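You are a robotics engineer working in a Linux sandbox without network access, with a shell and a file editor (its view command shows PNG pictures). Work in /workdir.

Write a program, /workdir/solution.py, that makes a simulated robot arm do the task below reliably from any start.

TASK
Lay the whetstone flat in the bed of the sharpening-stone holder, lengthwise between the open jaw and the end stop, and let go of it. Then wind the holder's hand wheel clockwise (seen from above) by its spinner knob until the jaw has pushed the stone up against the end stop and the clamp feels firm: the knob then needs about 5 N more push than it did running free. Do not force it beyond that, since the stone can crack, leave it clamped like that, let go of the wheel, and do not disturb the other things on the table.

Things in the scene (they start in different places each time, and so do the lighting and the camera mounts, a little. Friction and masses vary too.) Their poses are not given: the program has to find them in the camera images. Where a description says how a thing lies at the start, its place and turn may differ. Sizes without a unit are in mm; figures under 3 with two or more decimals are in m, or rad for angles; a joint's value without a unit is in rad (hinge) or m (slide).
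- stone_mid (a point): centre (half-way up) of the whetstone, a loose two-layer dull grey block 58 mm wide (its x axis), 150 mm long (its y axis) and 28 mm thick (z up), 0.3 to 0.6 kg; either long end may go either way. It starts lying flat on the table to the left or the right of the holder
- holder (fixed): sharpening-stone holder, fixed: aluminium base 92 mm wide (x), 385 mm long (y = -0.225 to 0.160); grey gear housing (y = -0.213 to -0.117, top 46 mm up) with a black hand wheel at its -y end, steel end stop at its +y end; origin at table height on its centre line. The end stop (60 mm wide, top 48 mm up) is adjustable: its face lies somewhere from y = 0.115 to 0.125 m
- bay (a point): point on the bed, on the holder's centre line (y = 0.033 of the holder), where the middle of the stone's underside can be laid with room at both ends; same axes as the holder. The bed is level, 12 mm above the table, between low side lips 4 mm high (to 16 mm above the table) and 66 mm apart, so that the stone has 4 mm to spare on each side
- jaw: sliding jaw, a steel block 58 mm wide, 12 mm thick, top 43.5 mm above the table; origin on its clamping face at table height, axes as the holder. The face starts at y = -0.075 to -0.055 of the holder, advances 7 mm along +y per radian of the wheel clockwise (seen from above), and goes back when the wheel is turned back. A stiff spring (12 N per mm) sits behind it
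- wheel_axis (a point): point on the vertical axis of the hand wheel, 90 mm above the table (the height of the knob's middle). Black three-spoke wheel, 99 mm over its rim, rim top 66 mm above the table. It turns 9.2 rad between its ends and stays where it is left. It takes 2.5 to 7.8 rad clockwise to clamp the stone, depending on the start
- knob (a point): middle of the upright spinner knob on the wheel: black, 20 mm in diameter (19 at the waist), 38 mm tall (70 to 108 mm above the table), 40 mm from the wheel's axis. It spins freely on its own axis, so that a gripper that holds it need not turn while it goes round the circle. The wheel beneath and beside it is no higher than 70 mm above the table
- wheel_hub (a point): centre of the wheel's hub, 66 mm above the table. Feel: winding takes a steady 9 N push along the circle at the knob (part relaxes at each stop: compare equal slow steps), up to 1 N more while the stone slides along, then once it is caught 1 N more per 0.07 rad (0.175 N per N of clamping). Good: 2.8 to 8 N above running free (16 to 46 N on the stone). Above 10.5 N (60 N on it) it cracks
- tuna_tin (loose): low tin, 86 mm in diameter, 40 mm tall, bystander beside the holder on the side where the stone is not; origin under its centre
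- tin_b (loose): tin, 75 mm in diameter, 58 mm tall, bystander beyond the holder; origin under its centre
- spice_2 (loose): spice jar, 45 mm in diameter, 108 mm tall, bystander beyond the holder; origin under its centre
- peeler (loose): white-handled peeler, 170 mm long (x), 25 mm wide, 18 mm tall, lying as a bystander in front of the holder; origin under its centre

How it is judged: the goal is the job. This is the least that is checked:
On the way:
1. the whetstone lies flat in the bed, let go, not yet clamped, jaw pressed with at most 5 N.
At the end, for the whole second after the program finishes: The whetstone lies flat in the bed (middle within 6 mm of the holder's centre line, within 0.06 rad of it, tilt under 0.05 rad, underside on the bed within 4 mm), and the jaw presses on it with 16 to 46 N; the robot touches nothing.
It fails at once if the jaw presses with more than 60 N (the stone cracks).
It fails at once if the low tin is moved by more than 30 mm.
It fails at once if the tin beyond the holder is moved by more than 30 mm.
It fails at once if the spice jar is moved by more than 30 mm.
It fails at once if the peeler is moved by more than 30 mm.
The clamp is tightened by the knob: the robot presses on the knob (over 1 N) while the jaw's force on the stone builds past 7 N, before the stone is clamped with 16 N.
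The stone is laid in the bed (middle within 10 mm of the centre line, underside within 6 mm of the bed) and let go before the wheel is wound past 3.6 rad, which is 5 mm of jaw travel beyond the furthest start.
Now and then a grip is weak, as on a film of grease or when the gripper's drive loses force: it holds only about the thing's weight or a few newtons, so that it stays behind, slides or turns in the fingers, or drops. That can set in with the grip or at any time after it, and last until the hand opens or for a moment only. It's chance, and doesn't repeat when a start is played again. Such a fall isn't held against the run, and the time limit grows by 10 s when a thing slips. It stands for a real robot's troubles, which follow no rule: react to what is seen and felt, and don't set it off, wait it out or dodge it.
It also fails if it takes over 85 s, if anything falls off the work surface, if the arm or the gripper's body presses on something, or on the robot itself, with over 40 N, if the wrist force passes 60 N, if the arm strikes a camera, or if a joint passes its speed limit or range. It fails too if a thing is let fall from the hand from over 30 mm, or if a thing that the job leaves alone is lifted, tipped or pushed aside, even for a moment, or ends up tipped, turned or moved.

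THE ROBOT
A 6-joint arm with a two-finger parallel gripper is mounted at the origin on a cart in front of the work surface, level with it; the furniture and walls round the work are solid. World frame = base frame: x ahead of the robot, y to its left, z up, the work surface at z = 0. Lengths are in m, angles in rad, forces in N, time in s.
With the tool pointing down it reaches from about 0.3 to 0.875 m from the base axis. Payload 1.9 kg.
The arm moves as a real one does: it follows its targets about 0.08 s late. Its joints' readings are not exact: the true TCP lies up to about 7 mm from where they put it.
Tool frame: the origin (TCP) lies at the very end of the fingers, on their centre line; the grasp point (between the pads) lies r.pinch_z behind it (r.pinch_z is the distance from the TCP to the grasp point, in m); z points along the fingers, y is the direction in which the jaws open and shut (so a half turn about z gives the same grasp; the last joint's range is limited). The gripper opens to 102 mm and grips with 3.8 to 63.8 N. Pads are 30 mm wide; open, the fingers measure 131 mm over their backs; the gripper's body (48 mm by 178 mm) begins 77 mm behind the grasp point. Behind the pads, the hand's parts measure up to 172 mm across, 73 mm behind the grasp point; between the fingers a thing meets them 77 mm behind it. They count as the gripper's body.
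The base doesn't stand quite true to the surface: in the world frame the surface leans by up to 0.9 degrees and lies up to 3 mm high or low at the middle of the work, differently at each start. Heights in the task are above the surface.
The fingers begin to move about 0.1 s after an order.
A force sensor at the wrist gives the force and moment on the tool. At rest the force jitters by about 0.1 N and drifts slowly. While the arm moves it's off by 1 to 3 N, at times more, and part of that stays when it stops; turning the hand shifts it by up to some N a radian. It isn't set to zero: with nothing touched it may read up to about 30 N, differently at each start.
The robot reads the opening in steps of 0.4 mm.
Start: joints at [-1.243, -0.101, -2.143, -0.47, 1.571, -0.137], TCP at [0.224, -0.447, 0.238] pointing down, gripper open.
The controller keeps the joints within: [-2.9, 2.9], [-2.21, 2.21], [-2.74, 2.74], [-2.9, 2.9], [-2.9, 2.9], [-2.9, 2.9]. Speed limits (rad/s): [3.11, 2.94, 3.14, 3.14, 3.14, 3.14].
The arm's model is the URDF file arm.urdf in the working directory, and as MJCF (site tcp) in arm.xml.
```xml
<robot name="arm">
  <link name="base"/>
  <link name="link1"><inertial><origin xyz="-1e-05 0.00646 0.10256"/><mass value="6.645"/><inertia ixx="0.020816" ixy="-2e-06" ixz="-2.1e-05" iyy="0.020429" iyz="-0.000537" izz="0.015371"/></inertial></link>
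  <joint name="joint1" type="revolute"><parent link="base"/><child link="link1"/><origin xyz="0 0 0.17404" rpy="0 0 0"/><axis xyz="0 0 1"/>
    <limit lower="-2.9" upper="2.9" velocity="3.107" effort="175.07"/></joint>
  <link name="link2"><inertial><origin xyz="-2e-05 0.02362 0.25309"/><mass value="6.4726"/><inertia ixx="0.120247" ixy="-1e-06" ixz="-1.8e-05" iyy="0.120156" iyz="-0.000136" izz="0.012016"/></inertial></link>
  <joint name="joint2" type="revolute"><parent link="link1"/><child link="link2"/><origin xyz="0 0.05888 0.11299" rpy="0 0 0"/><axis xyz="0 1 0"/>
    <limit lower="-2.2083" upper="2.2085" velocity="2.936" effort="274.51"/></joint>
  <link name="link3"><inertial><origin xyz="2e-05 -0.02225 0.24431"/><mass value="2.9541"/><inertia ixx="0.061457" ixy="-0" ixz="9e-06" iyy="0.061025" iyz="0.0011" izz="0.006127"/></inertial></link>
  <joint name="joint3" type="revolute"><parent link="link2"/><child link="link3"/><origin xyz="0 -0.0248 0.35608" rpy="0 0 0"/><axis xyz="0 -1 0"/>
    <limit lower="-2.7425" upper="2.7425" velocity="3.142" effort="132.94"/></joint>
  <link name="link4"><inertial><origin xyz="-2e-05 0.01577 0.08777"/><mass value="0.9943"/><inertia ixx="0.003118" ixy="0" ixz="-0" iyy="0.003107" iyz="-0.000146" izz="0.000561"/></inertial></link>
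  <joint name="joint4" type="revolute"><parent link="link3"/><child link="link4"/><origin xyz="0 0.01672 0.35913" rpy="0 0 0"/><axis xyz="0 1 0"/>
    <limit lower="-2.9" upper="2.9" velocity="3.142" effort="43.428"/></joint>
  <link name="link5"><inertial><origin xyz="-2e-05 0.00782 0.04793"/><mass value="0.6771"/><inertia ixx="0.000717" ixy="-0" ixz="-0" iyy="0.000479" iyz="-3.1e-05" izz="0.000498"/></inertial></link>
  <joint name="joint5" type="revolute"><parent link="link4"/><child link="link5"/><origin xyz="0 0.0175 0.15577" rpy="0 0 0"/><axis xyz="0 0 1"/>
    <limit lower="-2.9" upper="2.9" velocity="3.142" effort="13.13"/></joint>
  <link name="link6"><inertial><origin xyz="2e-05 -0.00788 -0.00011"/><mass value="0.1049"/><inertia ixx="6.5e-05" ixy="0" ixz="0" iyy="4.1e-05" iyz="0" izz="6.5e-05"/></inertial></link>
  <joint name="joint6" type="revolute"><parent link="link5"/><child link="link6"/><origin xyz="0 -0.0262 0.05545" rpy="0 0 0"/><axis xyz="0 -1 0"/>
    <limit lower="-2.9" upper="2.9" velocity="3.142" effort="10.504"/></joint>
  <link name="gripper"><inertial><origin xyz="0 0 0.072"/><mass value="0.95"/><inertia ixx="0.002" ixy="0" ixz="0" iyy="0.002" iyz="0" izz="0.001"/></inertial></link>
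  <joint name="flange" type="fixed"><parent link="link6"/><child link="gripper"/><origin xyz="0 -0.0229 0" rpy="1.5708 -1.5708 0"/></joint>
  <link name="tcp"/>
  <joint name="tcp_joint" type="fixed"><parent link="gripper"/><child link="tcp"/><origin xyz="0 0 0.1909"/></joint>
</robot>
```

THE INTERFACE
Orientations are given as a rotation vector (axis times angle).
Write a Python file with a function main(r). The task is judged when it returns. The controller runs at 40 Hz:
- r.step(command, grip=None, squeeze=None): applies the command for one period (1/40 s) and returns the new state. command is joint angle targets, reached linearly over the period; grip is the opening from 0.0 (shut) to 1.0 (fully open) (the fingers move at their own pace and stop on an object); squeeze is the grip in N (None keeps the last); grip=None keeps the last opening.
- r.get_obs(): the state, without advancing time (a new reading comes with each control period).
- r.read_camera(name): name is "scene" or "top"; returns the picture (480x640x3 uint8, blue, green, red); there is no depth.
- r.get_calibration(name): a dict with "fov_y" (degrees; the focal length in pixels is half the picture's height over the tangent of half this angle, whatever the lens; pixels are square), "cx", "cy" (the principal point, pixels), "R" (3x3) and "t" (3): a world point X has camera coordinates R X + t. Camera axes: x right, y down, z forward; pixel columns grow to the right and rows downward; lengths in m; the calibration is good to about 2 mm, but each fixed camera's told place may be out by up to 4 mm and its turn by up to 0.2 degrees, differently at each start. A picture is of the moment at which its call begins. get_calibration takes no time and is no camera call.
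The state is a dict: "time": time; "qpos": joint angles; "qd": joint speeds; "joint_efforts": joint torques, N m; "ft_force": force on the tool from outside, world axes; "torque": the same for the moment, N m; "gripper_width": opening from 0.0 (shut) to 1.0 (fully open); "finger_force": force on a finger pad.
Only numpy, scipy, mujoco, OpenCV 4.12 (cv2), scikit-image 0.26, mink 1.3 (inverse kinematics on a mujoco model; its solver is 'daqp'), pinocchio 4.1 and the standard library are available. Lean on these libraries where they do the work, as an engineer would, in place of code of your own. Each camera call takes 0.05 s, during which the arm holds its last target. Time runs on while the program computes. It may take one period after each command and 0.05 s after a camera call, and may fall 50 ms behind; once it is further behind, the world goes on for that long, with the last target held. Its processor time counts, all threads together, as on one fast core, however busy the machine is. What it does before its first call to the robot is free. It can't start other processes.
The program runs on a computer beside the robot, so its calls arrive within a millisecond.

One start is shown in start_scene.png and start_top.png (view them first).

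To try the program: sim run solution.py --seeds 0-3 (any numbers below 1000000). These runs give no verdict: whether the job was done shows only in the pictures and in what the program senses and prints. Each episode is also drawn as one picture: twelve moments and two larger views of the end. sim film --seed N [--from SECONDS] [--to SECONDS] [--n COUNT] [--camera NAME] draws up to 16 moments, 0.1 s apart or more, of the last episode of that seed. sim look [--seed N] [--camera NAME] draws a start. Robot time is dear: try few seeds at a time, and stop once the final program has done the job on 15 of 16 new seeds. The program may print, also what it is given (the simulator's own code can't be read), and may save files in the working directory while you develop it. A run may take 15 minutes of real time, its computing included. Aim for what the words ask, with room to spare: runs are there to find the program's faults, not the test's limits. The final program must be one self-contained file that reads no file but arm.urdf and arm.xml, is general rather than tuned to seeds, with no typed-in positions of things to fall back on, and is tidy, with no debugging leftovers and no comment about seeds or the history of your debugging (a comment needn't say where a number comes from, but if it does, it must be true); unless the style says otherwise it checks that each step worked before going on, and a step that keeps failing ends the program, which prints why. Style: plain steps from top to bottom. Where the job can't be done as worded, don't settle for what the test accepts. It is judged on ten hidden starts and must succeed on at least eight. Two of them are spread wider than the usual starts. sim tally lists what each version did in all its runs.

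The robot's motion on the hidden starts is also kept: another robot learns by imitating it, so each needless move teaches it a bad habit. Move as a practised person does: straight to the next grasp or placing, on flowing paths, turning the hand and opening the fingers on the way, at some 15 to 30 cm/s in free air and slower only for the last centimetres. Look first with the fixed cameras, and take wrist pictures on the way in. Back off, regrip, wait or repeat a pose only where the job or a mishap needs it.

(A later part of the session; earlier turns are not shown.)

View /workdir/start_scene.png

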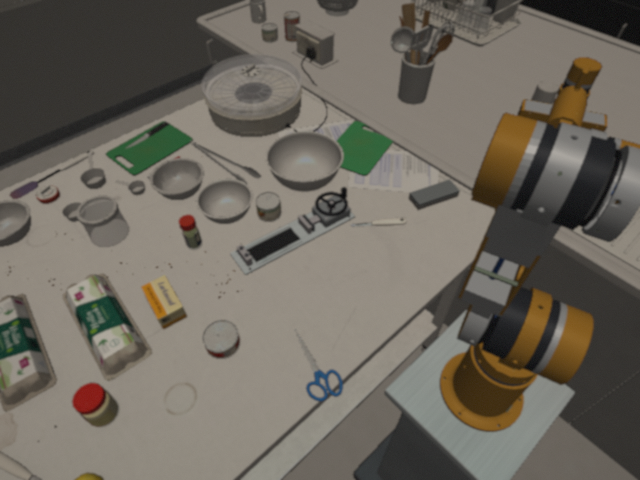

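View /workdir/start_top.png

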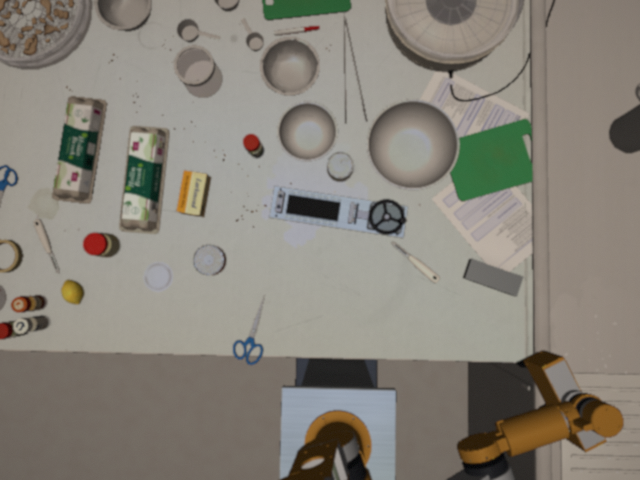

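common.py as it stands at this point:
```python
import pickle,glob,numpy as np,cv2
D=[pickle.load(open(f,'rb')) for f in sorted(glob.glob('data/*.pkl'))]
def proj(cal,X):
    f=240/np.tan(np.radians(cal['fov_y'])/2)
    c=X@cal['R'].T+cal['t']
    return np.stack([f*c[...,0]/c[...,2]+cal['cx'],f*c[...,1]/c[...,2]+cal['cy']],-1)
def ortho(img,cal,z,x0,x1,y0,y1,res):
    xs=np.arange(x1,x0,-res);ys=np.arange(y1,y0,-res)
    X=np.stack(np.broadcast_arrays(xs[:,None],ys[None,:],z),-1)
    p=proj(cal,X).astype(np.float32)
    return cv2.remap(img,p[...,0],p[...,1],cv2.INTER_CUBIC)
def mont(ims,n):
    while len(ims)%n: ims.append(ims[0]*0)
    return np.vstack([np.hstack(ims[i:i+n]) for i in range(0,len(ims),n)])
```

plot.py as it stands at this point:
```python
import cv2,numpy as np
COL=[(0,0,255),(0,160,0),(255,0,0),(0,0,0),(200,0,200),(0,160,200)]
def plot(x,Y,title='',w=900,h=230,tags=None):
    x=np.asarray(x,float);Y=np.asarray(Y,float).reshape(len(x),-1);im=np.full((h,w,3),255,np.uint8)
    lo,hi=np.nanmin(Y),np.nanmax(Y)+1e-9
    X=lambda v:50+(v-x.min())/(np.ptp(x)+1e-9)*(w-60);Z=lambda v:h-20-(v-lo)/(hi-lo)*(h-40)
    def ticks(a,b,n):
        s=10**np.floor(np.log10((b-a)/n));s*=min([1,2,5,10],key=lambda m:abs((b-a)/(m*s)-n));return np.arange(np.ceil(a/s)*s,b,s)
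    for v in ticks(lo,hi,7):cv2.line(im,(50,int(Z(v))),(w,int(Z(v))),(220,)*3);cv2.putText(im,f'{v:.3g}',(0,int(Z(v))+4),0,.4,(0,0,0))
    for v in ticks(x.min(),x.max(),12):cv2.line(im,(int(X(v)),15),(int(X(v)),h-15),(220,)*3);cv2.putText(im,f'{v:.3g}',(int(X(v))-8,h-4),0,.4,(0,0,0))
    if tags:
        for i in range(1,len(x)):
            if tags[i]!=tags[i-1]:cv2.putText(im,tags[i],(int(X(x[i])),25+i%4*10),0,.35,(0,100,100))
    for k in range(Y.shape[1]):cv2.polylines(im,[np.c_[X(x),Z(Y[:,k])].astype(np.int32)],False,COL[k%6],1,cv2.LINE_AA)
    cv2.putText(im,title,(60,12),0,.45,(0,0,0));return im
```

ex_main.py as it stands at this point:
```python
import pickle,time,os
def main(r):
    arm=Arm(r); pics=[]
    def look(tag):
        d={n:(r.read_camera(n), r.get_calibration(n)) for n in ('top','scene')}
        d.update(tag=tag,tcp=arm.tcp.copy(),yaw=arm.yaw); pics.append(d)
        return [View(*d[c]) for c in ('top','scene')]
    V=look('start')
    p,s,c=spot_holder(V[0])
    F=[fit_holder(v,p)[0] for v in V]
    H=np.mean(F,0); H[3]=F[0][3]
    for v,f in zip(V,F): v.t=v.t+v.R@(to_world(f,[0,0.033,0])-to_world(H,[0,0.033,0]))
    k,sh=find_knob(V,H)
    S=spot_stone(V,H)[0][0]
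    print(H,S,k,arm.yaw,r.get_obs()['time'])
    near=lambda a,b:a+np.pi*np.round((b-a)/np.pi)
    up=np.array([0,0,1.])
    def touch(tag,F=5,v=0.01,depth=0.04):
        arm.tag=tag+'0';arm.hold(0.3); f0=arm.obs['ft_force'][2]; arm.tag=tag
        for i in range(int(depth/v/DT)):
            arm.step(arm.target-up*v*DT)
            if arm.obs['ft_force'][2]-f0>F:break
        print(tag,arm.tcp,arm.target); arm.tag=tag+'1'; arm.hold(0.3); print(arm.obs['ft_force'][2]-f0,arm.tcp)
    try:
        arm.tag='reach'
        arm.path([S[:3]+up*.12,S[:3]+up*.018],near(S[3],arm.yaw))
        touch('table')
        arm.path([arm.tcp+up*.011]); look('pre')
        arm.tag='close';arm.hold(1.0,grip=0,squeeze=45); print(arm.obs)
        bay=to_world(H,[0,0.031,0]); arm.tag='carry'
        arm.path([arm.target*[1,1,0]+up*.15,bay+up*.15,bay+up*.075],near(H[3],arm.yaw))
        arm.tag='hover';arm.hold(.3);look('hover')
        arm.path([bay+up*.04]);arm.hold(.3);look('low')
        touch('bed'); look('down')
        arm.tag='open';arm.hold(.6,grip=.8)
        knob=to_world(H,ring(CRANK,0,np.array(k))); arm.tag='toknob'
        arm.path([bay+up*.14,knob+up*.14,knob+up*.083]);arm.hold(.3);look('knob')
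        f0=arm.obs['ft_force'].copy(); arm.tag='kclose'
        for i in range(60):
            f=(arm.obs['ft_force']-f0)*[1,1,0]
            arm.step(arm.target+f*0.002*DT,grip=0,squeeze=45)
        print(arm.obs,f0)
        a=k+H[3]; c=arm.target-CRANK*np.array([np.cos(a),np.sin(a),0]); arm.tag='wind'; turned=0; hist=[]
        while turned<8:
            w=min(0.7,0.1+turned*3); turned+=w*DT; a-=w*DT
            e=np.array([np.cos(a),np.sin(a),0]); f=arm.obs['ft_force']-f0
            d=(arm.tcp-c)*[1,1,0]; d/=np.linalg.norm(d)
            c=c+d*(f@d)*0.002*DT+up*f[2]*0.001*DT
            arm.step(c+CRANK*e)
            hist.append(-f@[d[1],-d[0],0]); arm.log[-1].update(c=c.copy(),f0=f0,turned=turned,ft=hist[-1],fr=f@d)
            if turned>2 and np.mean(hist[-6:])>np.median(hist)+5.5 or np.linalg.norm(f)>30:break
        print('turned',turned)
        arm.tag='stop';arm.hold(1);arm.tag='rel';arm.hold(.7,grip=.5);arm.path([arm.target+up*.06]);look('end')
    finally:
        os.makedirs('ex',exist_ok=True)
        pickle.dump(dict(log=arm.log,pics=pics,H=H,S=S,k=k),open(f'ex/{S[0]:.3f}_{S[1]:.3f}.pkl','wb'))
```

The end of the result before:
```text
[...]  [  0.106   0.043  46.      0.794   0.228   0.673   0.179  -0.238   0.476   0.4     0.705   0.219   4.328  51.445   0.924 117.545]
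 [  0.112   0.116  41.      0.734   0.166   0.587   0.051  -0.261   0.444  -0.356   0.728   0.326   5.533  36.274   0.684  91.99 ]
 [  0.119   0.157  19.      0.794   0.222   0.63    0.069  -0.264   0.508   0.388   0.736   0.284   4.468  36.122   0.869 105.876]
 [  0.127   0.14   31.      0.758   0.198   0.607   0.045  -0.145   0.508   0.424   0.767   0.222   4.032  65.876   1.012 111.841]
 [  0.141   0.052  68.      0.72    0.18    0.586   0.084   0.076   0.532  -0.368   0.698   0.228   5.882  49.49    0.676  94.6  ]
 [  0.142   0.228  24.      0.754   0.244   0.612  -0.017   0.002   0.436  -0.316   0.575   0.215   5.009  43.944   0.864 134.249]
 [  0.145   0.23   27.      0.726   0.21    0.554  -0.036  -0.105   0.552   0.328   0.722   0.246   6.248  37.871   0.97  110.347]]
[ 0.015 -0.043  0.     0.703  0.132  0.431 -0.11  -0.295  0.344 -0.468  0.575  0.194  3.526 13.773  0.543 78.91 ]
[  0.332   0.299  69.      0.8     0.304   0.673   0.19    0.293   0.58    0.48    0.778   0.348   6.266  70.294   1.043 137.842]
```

```bash
cd /workdir; python3 - <<'E'
s=open('ex_main.py').read()
s=s.replace("touch('table')","touch('table',F=3,v=0.007)").replace("up*.011","up*.015").replace(".083",".088").replace("up*.018","up*.02")
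s=s.replace("arm.step(arm.target+f*0.002*DT,grip=0,squeeze=45)","arm.step(arm.target+f*0.0005*DT,grip=max(0,.42-i*.008),squeeze=min(30,4+max(0,i-30)))")
s=s.replace("knob+up*.088]);arm.hold(.3)","knob+up*.088]);arm.hold(.4,grip=.42)")
s=s.replace("d*(f@d)*0.002*DT+up*f[2]*0.001*DT","d*(f@d)*0.0005*DT+up*f[2]*0.0002*DT").replace("np.linalg.norm(f)>30","np.linalg.norm(f)>35")
s=s.replace("arm.path([bay+up*.04]);arm.hold(.3);look('low')","arm.path([bay+up*.045]);arm.hold(.3);look('low')").replace("bay+up*.075","bay+up*.08")
s=s.replace("print(arm.obs)","pass").replace("print(arm.obs,f0)","print(arm.obs['ft_force']-f0)")
open('ex_main.py','w').write(s)
E
cat vis.py mot.py ex_main.py > ex.py; sim run ex.py --seeds 2-9 | grep -v drawn
cat > t5.py <<'E'
from common import *;from plot import *
import os,sys
cols=[]
for f in sorted(glob.glob('ex/*'),key=os.path.getmtime)[-8:]:
    d=pickle.load(open(f,'rb'));L=[l for l in d['log'] if 'ft' in l];g=lambda k:np.array([l[k] for l in L])
    if not L: continue
    cols.append(plot(g('turned'),np.c_[g('fr'),g('ft'),(g('ft_force')-g('f0'))[:,2]],f,h=350))
cv2.imwrite('z.png',mont(cols,2))
E
python3 t5.py
```

View /workdir/z.png

```text
seed 2: ran (32.09 s, 0.29 s of it while the program computed)
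  peaks (forces smoothed over 0.04 s; joint_speed as a share of its limit): {'wrist_N': 38.85, 'joint_speed': 0.56}
  printed:
    [ 0.55666566  0.10347212  0.         -0.24459127] [ 0.508      -0.38        0.          1.25663706] 5.986479334340551 -2.6767930296539215 0.3917
    table [ 0.50802635 -0.38001092  0.00078787] [ 5.08e-01 -3.80e-01  2.25e-04]
    15.827170830142618 [ 0.50815006 -0.38008088  0.00071047]
    bed [0.56447479 0.13345262 0.03612748] [0.56417261 0.13354944 0.035     ]
    6.429793975618805 [0.56538357 0.13357391 0.03611625]
    [0.34017622 0.4315878  1.74368832]
    turned 7.096579790498139
seed 3: ran (28.64 s, 0.29 s of it while the program computed)
  peaks (forces smoothed over 0.04 s; joint_speed as a share of its limit): {'wrist_N': 19.68, 'joint_speed': 0.38}
  printed:
    [ 0.57704273 -0.06295125  0.          0.04653291] [ 0.508      -0.42        0.          3.06305284] 4.310963252425994 -2.6767867165433357 0.3917
    table [ 0.50808725 -0.42005997  0.00195111] [ 0.508    -0.42      0.001275]
    14.253371904952195 [ 0.50816147 -0.42012236  0.00188544]
    bed [ 0.57576753 -0.03204422  0.03574749] [ 0.57560073 -0.03198481  0.03475   ]
    6.062608650299531 [ 0.57617703 -0.0321112   0.03527776]
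    [ 2.1356277   2.20298677 -1.64869807]
    turned 5.049079790498131
seed 4: ran (30.89 s, 0.29 s of it while the program computed)
  peaks (forces smoothed over 0.04 s; joint_speed as a share of its limit): {'wrist_N': 32.87, 'joint_speed': 0.44}
  printed:
    [ 0.63790222 -0.03771006  0.         -0.25054436] [0.508      0.312      0.         2.67035376] 5.654866776461628 -2.676797486234812 0.3917
    table [0.50802103 0.3120178  0.00778368] [0.508    0.312    0.007225]
    24.24954265047964 [0.50808131 0.31202873 0.00770653]
    bed [ 0.64586442 -0.00769341  0.03807513] [ 0.6455881  -0.00767795  0.037     ]
    8.665313204687497 [ 0.64657103 -0.00776766  0.03809307]
    [ 2.65640007 -2.34179158 -1.91071234]
    turned 6.274079790498136
seed 5: ran (31.37 s, 0.3 s of it while the program computed)
  peaks (forces smoothed over 0.04 s; joint_speed as a share of its limit): {'wrist_N': 32.99, 'joint_speed': 0.32}
  printed:
    [ 0.48345941  0.11657809  0.         -0.12832675] [ 0.436      -0.28        0.          0.15707963] 6.230825429619756 -2.6767718467391926 0.4
    table [ 4.36035583e-01 -2.80012511e-01  2.74699134e-04] [ 4.36e-01 -2.80e-01 -3.00e-04]
    10.406313292907448 [ 4.36266703e-01 -2.80178683e-01  2.12870815e-04]
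    bed [0.4872751  0.14724975 0.0359778 ] [0.48742663 0.14732319 0.03525   ]
    0.22211355195979277 [0.48770795 0.14711325 0.03537028]
    [-1.01951911  0.34476258  5.12398748]
    turned 6.834079790498138
seed 6: ran (29.64 s, 0.29 s of it while the program computed)
  peaks (forces smoothed over 0.04 s; joint_speed as a share of its limit): {'wrist_N': 33.02, 'joint_speed': 0.42}
  printed:
    [ 0.63257898  0.11276581  0.         -0.07004604] [ 0.452      -0.244       0.          0.70685835] 5.044001538263612 -2.676827499591234 0.3917
    table [ 0.45203087 -0.24403727  0.00749601] [ 0.452    -0.244     0.006875]
    25.85451403379491 [ 0.45213163 -0.24416013  0.00745667]
    bed [0.63552442 0.14369782 0.03435565] [0.63474863 0.1436898  0.03275   ]
    9.625117971482476 [0.63610918 0.14376999 0.0342352 ]
    [0.0052938  2.54602956 2.91111799]
    turned 6.029079790498135
seed 7: ran (30.45 s, 0.35 s of it while the program computed)
  peaks (forces smoothed over 0.04 s; joint_speed as a share of its limit): {'wrist_N': 25.66, 'joint_speed': 0.37}
  printed:
    [ 0.63329462 -0.00500763  0.         -0.1650367 ] [0.436      0.344      0.         1.33517688] 4.852015320544236 -2.6767879331490447 0.4
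    table [0.43605515 0.34405557 0.01048728] [0.436   0.344   0.00985]
    18.640544895308963 [0.43617033 0.34413353 0.01039962]
    bed [0.63867073 0.025567   0.03911956] [0.63838757 0.02557115 0.038     ]
    8.32492899586293 [0.63927046 0.02554532 0.03898496]
    [ 0.73096889 -0.1474702  -0.86051049]
    turned 6.116579790498135
seed 8: ran (29.43 s, 0.33 s of it while the program computed)
  peaks (forces smoothed over 0.04 s; joint_speed as a share of its limit): {'wrist_N': 23.2, 'joint_speed': 0.27}
  printed:
    [0.53909025 0.14406649 0.         0.17607491] [ 0.444     -0.344      0.         0.4712389] 5.026548245743669 -2.6768168140558855 0.3833
    table [ 0.4440197  -0.34402219  0.00586268] [ 0.444  -0.344   0.0053]
    18.58610521941348 [ 0.44410165 -0.34416281  0.00577269]
    bed [0.53374609 0.17456263 0.03494294] [0.53366009 0.1745872  0.034     ]
    9.651541385227063 [0.53446921 0.17475163 0.03482648]
    [ 0.63659067  0.90316394 -0.86745278]
    turned 5.679079790498133
seed 9: stopped at 14.23 s: the force at the wrist passed 60 N (14.23 s, 0.29 s of it while the program computed)
  peaks (forces smoothed over 0.04 s; joint_speed as a share of its limit): {'wrist_N': 67.76, 'joint_speed': 0.5}
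  printed:
    [ 0.59373873 -0.04139228  0.          0.16805133] [ 0.476      -0.236       0.          2.82743339] 6.03883921190038 -2.6767959389306557 0.3917
    table [ 0.47604541 -0.23602989  0.00640842] [ 0.476    -0.236     0.005825]
    10.551650878606576 [ 0.47624576 -0.2361471   0.00629943]
    bed [ 0.58943735 -0.01103735  0.03442125] [ 0.58855362 -0.01082899  0.03275   ]
    6.57298949196452 [ 0.58968478 -0.0110568   0.03373971]
8 run
```

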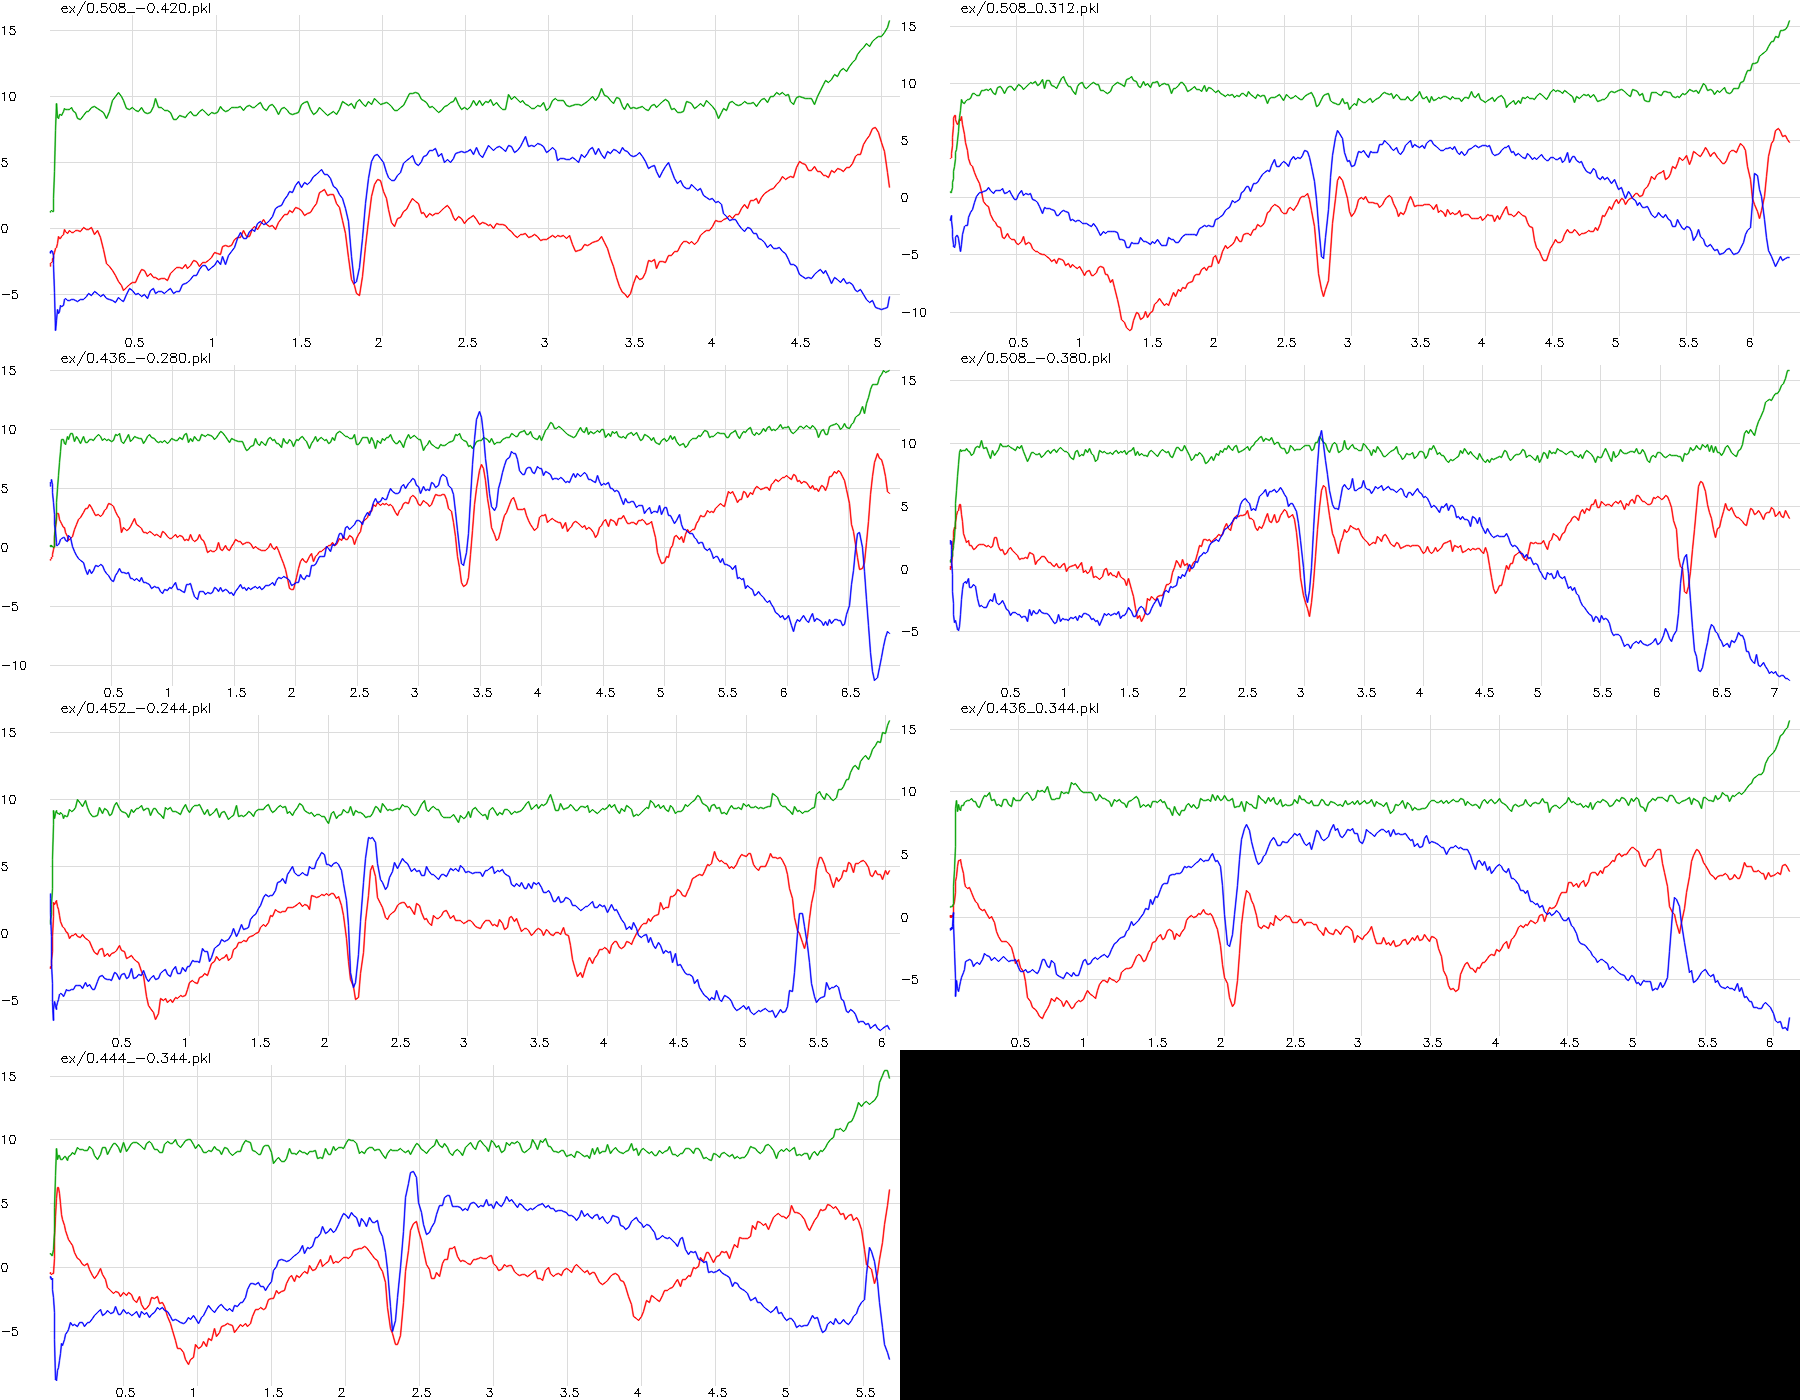

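```bash
cd /workdir; sim film --seed 9 --from 12.4 --to 14.3 --n 6; python3 -c "
from common import *
import os
np.set_printoptions(linewidth=200,suppress=True,precision=3)
print(os.listdir('ex'))
f='ex/0.476_-0.236.pkl'
if os.path.exists(f):
  for l in pickle.load(open(f,'rb'))['log'][-10:]: print(l['tag'],l['tcp'],l['ft_force'],l['torque'])
"
```

```text
picture: /workdir/pics/part_0_9.png
['0.452_-0.244.pkl', '0.404_0.464.pkl', '0.508_-0.420.pkl', '0.508_0.312.pkl', '0.444_-0.344.pkl', '0.436_0.344.pkl', '0.528_-0.436.pkl', '0.436_-0.280.pkl', '0.476_-0.236.pkl', '0.508_-0.380.pkl']
toknob [ 0.658 -0.195  0.139] [-3.652 -2.982 -3.305] [-0.174 -0.031  0.042]
toknob [ 0.66  -0.2    0.136] [-4.589 -4.429 -2.15 ] [-0.217 -0.054  0.036]
toknob [ 0.661 -0.204  0.132] [-3.424 -4.043 -2.589] [-0.262 -0.086  0.039]
toknob [ 0.662 -0.207  0.127] [-3.798 -4.125 -3.475] [-0.224 -0.044  0.037]
toknob [ 0.662 -0.208  0.121] [-5.06  -3.486 -4.799] [-0.202 -0.004  0.038]
toknob [ 0.662 -0.208  0.114] [-3.94  -2.13  -4.864] [-0.155  0.016  0.032]
toknob [ 0.661 -0.208  0.109] [-4.071 -2.548 -5.608] [-0.107  0.01   0.041]
toknob [ 0.66  -0.208  0.103] [-4.982 -3.769 -7.386] [-0.092  0.017  0.019]
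toknob [ 0.66  -0.207  0.099] [-4.726 -2.48  -6.705] [-0.05   0.051  0.028]
toknob [ 0.661 -0.208  0.098] [-14.388  -2.727  19.613] [0.111 1.11  0.045]
```

View /workdir/pics/part_0_9.png

```bash
cd /workdir; python3 -c "
from common import *
d=pickle.load(open('ex/0.476_-0.236.pkl','rb'))
cv2.imwrite('z.png',np.hstack([cv2.resize(d['pics'][0]['top'][0][120:280,300:500],None,fx=4,fy=4,interpolation=2),cv2.resize(d['pics'][0]['scene'][0][110:270,240:440],None,fx=4,fy=4,interpolation=2)]))
"
```

View /workdir/z.png

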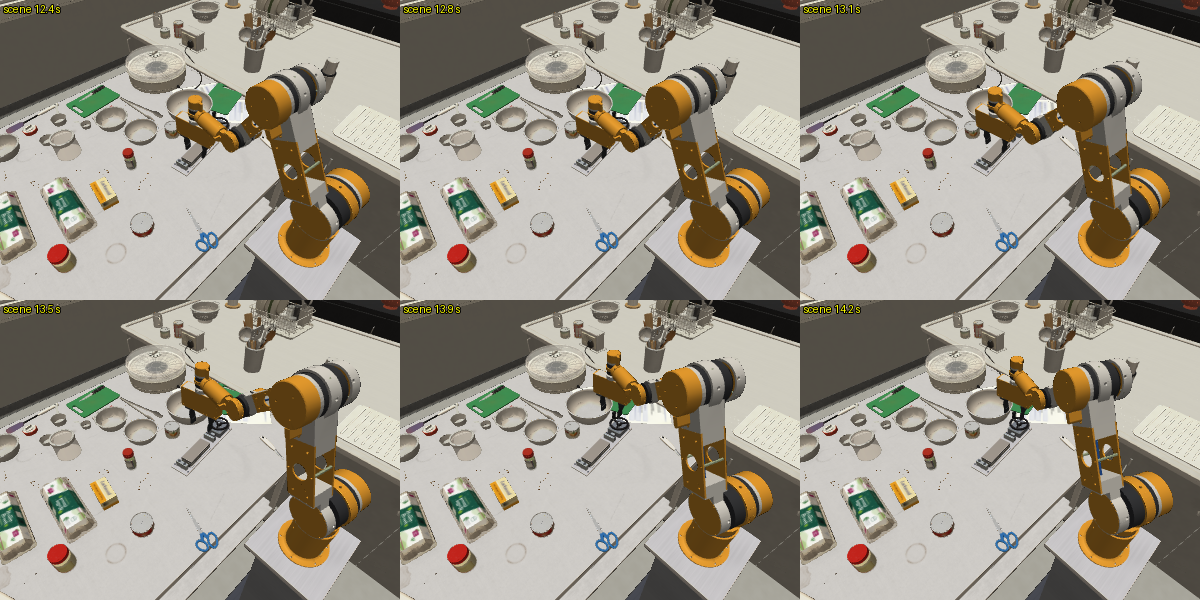

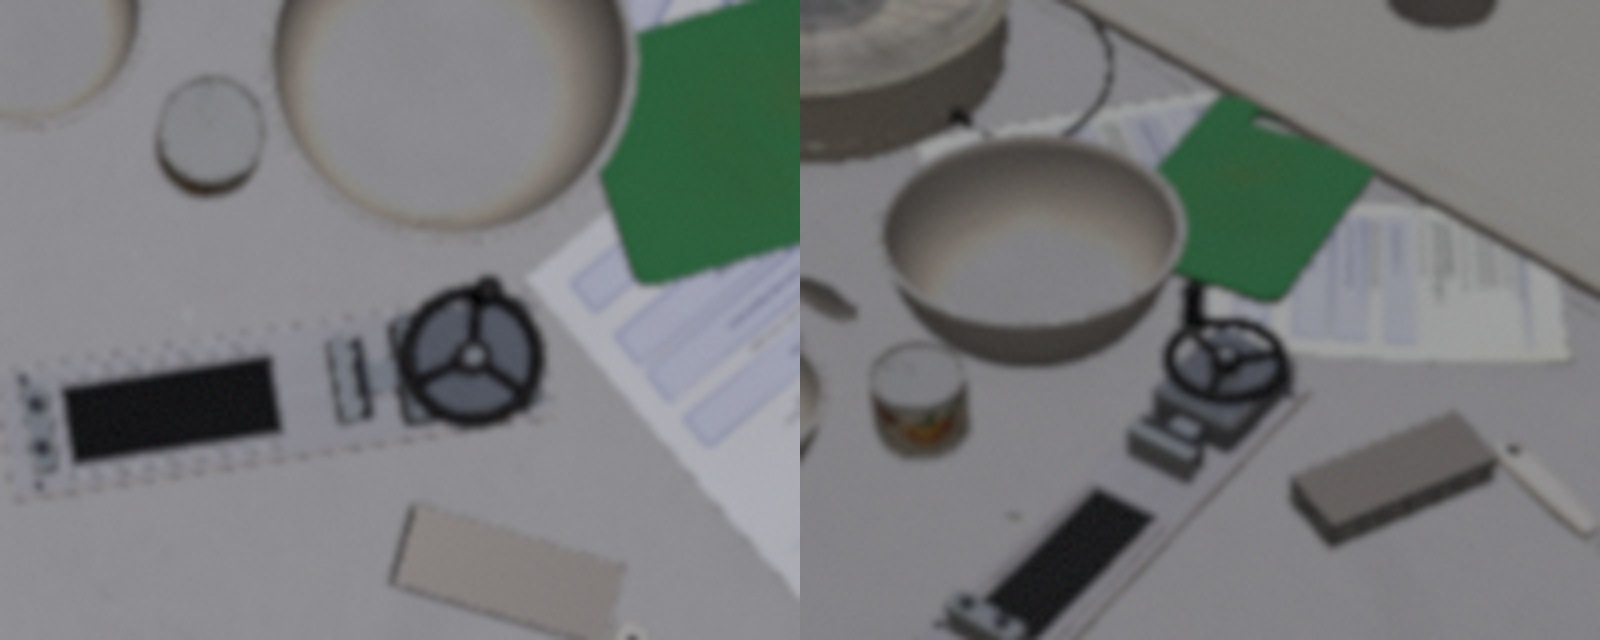

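```bash
cd /workdir; cat > fit.py <<'E'
from scipy.spatial.transform import Rotation
from scipy.special import expit
CORNERS = np.array([[x, y, z] for x in (-1, 1) for y in (-1, 1) for z in (-1, 1)], float)
FACES = [[1, 5, 7, 3], [0, 1, 3, 2], [4, 6, 7, 5], [0, 4, 5, 1], [2, 3, 7, 6]]

def stone_corners(pose):
    """pose: middle x y z, yaw, pitch, roll"""
    return Rotation.from_euler("ZXY", pose[3:]).apply(CORNERS * STONE / 2) + pose[:3]

def silhouette(view, points, margin):
    mask = np.zeros(view.grey.shape, np.uint8)
    hull = cv2.convexHull(np.round(view.project(points)).astype(np.int32))
    cv2.fillConvexPoly(mask, hull, 1)
    cv2.polylines(mask, [hull], True, 1, 2 * margin + 1)
    return mask

def robot_mask(view, tcp, yaw):
    blue, _, red = cv2.split(view.image)
    mask = cv2.dilate((red > 1.7 * blue + 5).astype(np.uint8), np.ones((5, 5)))
    for half, low, high in [((0.048, 0.015), 0, 0.085), ((0.089, 0.024), 0.085, 0.160), ((0.035, 0.035), 0.160, 0.290)]:
        box = CORNERS * [*half, (high - low) / 2] + [0, 0, (high + low) / 2]
        mask |= silhouette(view, to_world(np.r_[tcp, yaw], box), 3)
    return mask

def coverage(polygon, pixels, blur):
    edges = np.roll(polygon, -1, 0) - polygon
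    normals = edges[:, ::-1] * [1, -1] / np.linalg.norm(edges, axis=1, keepdims=True) * (1.7 / blur)
    depth = (normals.astype(np.float32) @ pixels) - (normals * polygon).sum(1, keepdims=True).astype(np.float32)
    s = 0.5 + 0.5 * np.tanh(0.5 * depth)
    return np.maximum(s[0] + s[2] - 1, 0) * np.maximum(s[1] + s[3] - 1, 0)

def fit_stone(views, backgrounds, hidden, guess, spread, dbg=None):
    pose = guess.copy()
    for extra, margin, stride in ((2.0, 8, 4), (0.0, 3, 1)):
        patches = []
        for view, background, mask in zip(views, backgrounds, hidden):
            rows, cols = np.nonzero(silhouette(view, stone_corners(pose), margin) > mask)
            if len(rows)<50: continue
            window = np.s_[max(rows.min() - 6, 0):rows.max() + 7, max(cols.min() - 6, 0):cols.max() + 7]
            keep = (rows % 2 + cols % 2 == 0) if extra else rows>=0
            rows, cols = rows[keep], cols[keep]
            pair = [cv2.GaussianBlur(im[window], (0, 0), extra) if extra else im[window] for im in (view.image, background)]
            seen, behind = (im[rows - window[0].start, cols - window[1].start] for im in pair)
            patches.append((view, np.array([cols, rows], np.float32), seen, behind))
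        blur = np.hypot(BLUR, extra)
        def errors(pose):
            corners = stone_corners(pose)
            out = []
            for view, pixels, seen, behind in patches:
                flat = view.project(corners)
                faces = [flat[f] for f in FACES if cv2.contourArea(flat[f].astype(np.float32), True) < -1]
                cover = np.array([coverage(f, pixels, blur) for f in faces])
                rest = seen - behind * (1 - cover.sum(0))[:, None]
                grey = 60.0
                colours = np.linalg.solve(cover @ cover.T + 0.3 * np.eye(len(faces)), cover @ rest + 0.3 * grey)
                out.append(np.sqrt(((rest - cover.T @ colours) ** 2).mean(1)))
            return np.concatenate(out)
        def residual(u):
            e = errors(guess + u * spread)
            return np.r_[np.sqrt(np.log1p((e / 8) ** 2)), u]
        def residual(u):
            e = errors2(guess + u * spread)
            return np.r_[(e / np.sqrt(64 + np.abs(e) * 8)), u]
        def errors2(pose):
            corners = stone_corners(pose)
            out = []
            for view, pixels, seen, behind in patches:
                flat = view.project(corners)
                faces = [flat[f] for f in FACES if cv2.contourArea(flat[f].astype(np.float32), True) < -1]
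                cover = np.array([coverage(f, pixels, blur) for f in faces])
                rest = seen - behind * (1 - cover.sum(0))[:, None]
                colours = np.linalg.solve(cover @ cover.T + 0.3 * np.eye(len(faces)), cover @ rest + 0.3 * 60)
                out.append((rest - cover.T @ colours).ravel())
            return np.concatenate(out)
        def jac(u):
            r0=residual(u)
            return np.array([(residual(u+d)-r0)/0.01 for d in 0.01*np.eye(6)]).T
        fit = least_squares(residual, (pose - guess) / spread, jac=jac, method="lm", ftol=2e-3, max_nfev=12)
        pose = guess + fit.x * spread
    left = errors2(pose)
    whole = np.concatenate([(seen - behind).ravel() for _, _, seen, behind in patches])
    return pose, np.abs(left).mean() / np.abs(whole).mean(), len(left)//3
E
cat > t6.py <<'E'
from common import *
import time,os
exec(open('vis.py').read());exec(open('fit.py').read())
np.set_printoptions(linewidth=200,suppress=True,precision=1)
ims=[]
for f in sorted(glob.glob('ex/*'),key=os.path.getmtime):
    d=pickle.load(open(f,'rb'));P={p['tag']:p for p in d['pics']}
    V=[View(*P['start'][c]) for c in('top','scene')]
    p,s,c=spot_holder(V[0]); F=[fit_holder(v,p)[0] for v in V];H=np.mean(F,0);H[3]=F[0][3]
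    T=[v.t+v.R@(to_world(f,[0,0.033,0])-to_world(H,[0,0.033,0])) for v,f in zip(V,F)]
    for v,t in zip(V,T): v.t=t
    S=np.r_[d['S'],0,0];S[2]=.014
    t0=time.process_time()
    B=[cv2.inpaint(v.image.astype(np.uint8),silhouette(v,stone_corners(S),4),3,cv2.INPAINT_TELEA).astype(np.float32) for v in V]
    s,q,n=fit_stone(V,B,[0,0],S,np.array([.01,.01,.005,.1,.01,.01]))
    print(f,'start',(s-S)*1000,round(q,2),n,'table',round(1000*[l['tcp'][2] for l in d['log'] if l['tag']=='table1'][-1],1),round(time.process_time()-t0,3))
    for tag in('hover','low','down','knob'):
        if tag not in P: continue
        p=P[tag];W=[View(*p[c]) for c in('top','scene')]
        for v,t in zip(W,T): v.t=t
        t0=time.process_time()
        gain=[np.median(w.image[::8,::8]/(v.image[::8,::8]+.01),axis=(0,1)) for w,v in zip(W,V)]
        g=np.r_[p['tcp']-[0,0,0.005],H[3],0,0] if tag!='knob' else np.r_[to_world(H,[0,.033,.026]),H[3],0,0]
        M=[robot_mask(w,p['tcp']-[0,0,.005],p['yaw']) for w in W]
        s,q,n=fit_stone(W,[b*k for b,k in zip(B,gain)],M,g,np.array([.01,.01,.01,.05,.1,.03]))
        print('   ',tag,'rel tcp',((s[:3]-p['tcp'])@rot_z(H[3]))*1000,'rel bed',((s[:3]-H[:3])@rot_z(H[3])-[0,.033,.026])*1000,(s[3:]-[H[3],0,0])*1000,round(q,2),n,[round(float(k.mean()),3) for k in gain],round(time.process_time()-t0,3))
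        if tag in('hover','down'):
          for w,m in zip(W,M):
            u=w.project(s[:3]).round().astype(int);im=w.image*1.4;im[m>0]*=np.array([1,.7,.7],np.float32)
            im=cv2.resize(im[u[1]-38:u[1]+38,u[0]-38:u[0]+38],None,fx=3,fy=3,interpolation=2).clip(0,255).astype(np.uint8)
            for q in w.project(stone_corners(s)): cv2.circle(im,tuple(((q-u+38.5)*3).astype(int).tolist()),2,(0,0,255),-1)
            ims.append(im)
cv2.imwrite('z.png',mont(ims,8))
E
OMP_NUM_THREADS=1 python3 t6.py
```

View /workdir/z.png

```text
ex/0.528_-0.436.pkl start [  2.4  -8.   -6.6 -16.2   7.5 -84.4] 0.1 3571 table 17.1 0.05
    hover rel tcp [-6.9  6.1 -1.9] rel bed [-6.9  4.3 48.2] [ -1.2 -12.1  45.6] 0.11 1692 [1.0, 1.057] 0.041
    low rel tcp [-6.2  6.3 -3. ] rel bed [-5.7  4.4 11.8] [-2.7 -7.5 74.2] 0.13 1596 [1.0, 1.064] 0.039
    down rel tcp [-7.1  6.5 -1.5] rel bed [-6.3  4.5  6.1] [-3.   1.9 95.6] 0.12 1559 [1.0, 1.064] 0.05
    knob rel tcp [  3.8 241.9 -56. ] rel bed [-5.1  4.8  2.7] [ -2.2  14.6 121.9] 0.08 4010 [1.009, 1.052] 0.051
ex/0.404_0.464.pkl start [ 1.3  2.   6.  34.4  2.4 -7.7] 0.07 5157 table 19.4 0.049
    hover rel tcp [-7.2 11.2  3.6] rel bed [-7.3  9.2 53.6] [ -6.4 -35.7  49.2] 0.08 1480 [1.0, 1.076] 0.049
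    low rel tcp [-4.3 11.4 -0.2] rel bed [-3.8  9.2 14.7] [25.5 72.5  5.8] 0.15 1424 [1.0, 1.085] 0.056
    down rel tcp [-7.4  8.7 11.2] rel bed [-6.7  6.5 16.6] [ -25.7 -143.2    6.6] 0.11 1406 [1.0, 1.088] 0.072
    knob rel tcp [ 33.  223.8 -55.6] rel bed [-3.3  9.5  2.6] [ 9.7 14.7 89.5] 0.07 3922 [1.016, 1.074] 0.048
ex/0.508_-0.420.pkl start [  0.5  -3.8  -1.8   1.1 -25.7 -33.6] 0.13 3438 table 18.7 0.033
    hover rel tcp [-5.1 -5.7 -1.2] rel bed [-5.1 -7.7 53.8] [  8.3 -51.1  21.2] 0.08 1358 [1.013, 1.085] 0.037
    low rel tcp [-4.8 -5.6 -2.2] rel bed [-4.5 -7.8 17.4] [  6.3 -38.6  19. ] 0.08 1274 [1.014, 1.087] 0.031
    down rel tcp [-5.  -6.1  0.9] rel bed [-4.4 -8.3 10.2] [  5.2 -98.5  50.8] 0.09 1218 [1.018, 1.086] 0.033
    knob rel tcp [ 11.4 227.5 -61. ] rel bed [-4.  -7.4  2.2] [ 7.3  0.8 89.2] 0.07 3743 [1.034, 1.063] 0.04
ex/0.508_0.312.pkl start [  2.4  -0.2  -1.4 -25.   12.7   8.3] 0.07 4417 table 24.6 0.041
    hover rel tcp [-6.3  3.  -8.1] rel bed [-6.4  1.  46.8] [ -6.7 -19.8  30.7] 0.08 1701 [1.0, 1.077] 0.046
    low rel tcp [-6.5  2.8 -8. ] rel bed [-6.6  0.8 11.2] [ -6.1 -17.5  54.9] 0.1 1614 [1.0, 1.069] 0.047
    down rel tcp [-6.7  2.8 -8.1] rel bed [-5.7  0.9  4. ] [ -6.8 -16.5  45.1] 0.08 1588 [1.0, 1.066] 0.045
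    knob rel tcp [-38.1 222.6 -61.7] rel bed [-5.4  1.3  1.6] [ -5.4  -6.  106.2] 0.06 3706 [1.019, 1.064] 0.041
ex/0.436_-0.280.pkl start [ 0.  -1.9 -1.2 16.  21.2 -4.7] 0.12 3492 table 17.1 0.037
    hover rel tcp [-3.2 -7.2 -5.6] rel bed [-3.3 -9.2 49.3] [ 10.4 -30.2  -3.6] 0.06 1467 [0.987, 1.078] 0.044
    low rel tcp [-3.2 -7.  -6.1] rel bed [-2.6 -8.8 13.8] [  9.3 -25.3  -1.9] 0.06 1407 [0.991, 1.087] 0.041
    down rel tcp [-2.6 -7.4 -4.6] rel bed [-2.3 -9.5  4.8] [ -2.7 -26.2 -38.5] 0.07 1422 [0.992, 1.089] 0.045
    knob rel tcp [-43.6 191.8 -62.2] rel bed [-2.9 -8.2  1.3] [  1.3  10.2 -35.1] 0.05 4117 [0.986, 1.087] 0.049
ex/0.508_-0.380.pkl start [  3.5  -9.   -8.5   4.8  47.3 -32.1] 0.08 3533 table 17.6 0.05
    hover rel tcp [ -5.8 -10.7  -6.2] rel bed [ -5.9 -12.6  48.8] [-21.9 -36.1  42.7] 0.08 1790 [1.006, 1.059] 0.065
    low rel tcp [ -5.3 -10.6  -6.9] rel bed [ -5.1 -12.4  12.7] [-31.8 -47.6  54.9] 0.07 1672 [1.006, 1.054] 0.038
    down rel tcp [ -4.6 -10.8  -7.9] rel bed [ -3.4 -12.5   2.2] [-52.7 -46.3  95.3] 0.08 1624 [1.006, 1.054] 0.059
    knob rel tcp [-42.9 198.5 -61.1] rel bed [ -4.3 -11.2   2.2] [-20.4   1.2 172.8] 0.07 4019 [1.006, 1.055] 0.044
ex/0.476_-0.236.pkl start [ -1.6   0.8   3.3  38.6  -3.8 -18.3] 0.12 3661 table 23.2 0.037
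    hover rel tcp [-4.5  0.8  1. ] rel bed [-4.6 -1.2 55.8] [ 25.8 -74.6  -3.5] 0.06 1345 [1.0, 1.083] 0.034
    low rel tcp [-3.8  0.8  2.3] rel bed [-3.6 -1.3 21.9] [ 23.6 -88.2   5.2] 0.07 1250 [1.0, 1.078] 0.049
    down rel tcp [-4.3  0.6  6.3] rel bed [-3.3 -1.8 14. ] [  19.1 -124.9    2. ] 0.07 1270 [1.007, 1.078] 0.051
ex/0.452_-0.244.pkl start [ 0.6  0.4  2.2  8.9  7.1 -4.9] 0.09 3547 table 24.4 0.048
    hover rel tcp [-1.5 -1.3 -7.1] rel bed [-1.6 -3.3 47.8] [ 13.4 -21.9  33.1] 0.09 1549 [1.0, 1.095] 0.036
    low rel tcp [-2.1 -1.3 -7.1] rel bed [-2.1 -3.4 12.2] [  9.  -23.4  43.2] 0.07 1445 [1.007, 1.083] 0.032
    down rel tcp [-2.2 -1.2 -4.8] rel bed [-0.8 -3.   3.4] [  5.6 -37.4  48.7] 0.08 1438 [1.007, 1.079] 0.038
    knob rel tcp [-13.7 233.  -62.7] rel bed [-0.4 -2.6  0.6] [ 3.8 -3.5 42.8] 0.06 3891 [1.007, 1.085] 0.043
ex/0.436_0.344.pkl start [  1.6  -0.9   2.6  27.   12.3 -16.2] 0.07 4562 table 27.3 0.041
    hover rel tcp [-6.9 -7.1 -6.4] rel bed [-7.  -9.2 48.5] [ 11.5 -20.6 -22. ] 0.1 1716 [1.0, 1.072] 0.038
    low rel tcp [-6.6 -6.9 -7.8] rel bed [-6.7 -8.9 11.5] [  9.5 -11.4  22.7] 0.12 1604 [1.0, 1.061] 0.034
    down rel tcp [-7.1 -6.6 -7.9] rel bed [-6.2 -8.5  5.1] [ 8.3  9.2 35.3] 0.11 1618 [1.0, 1.058] 0.035
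    knob rel tcp [-11.6 229.  -61.1] rel bed [-5.7 -8.4  2.1] [ 8.9 13.5 96.3] 0.06 3871 [1.019, 1.07] 0.041
ex/0.444_-0.344.pkl start [  2.   -0.    0.6  35.    9.4 -16.4] 0.09 3328 table 22.6 0.037
    hover rel tcp [-5.3 -3.1 -3.1] rel bed [-5.3 -5.2 51.8] [ 18.  -49.2  18. ] 0.05 1486 [1.0, 1.083] 0.066
    low rel tcp [-5.2 -3.2 -1.7] rel bed [-4.8 -5.3 18.1] [ 11.  -62.3  11.7] 0.08 1388 [1.0, 1.08] 0.037
    down rel tcp [-5.3 -3.6 -0.8] rel bed [-4.5 -5.6  8. ] [ 11.9 -66.   19.1] 0.07 1382 [1.0, 1.079] 0.044
    knob rel tcp [-16.9 231.6 -60.9] rel bed [-4.2 -4.5  2.3] [12.7 -1.4 76.8] 0.06 4135 [1.007, 1.078] 0.047
```

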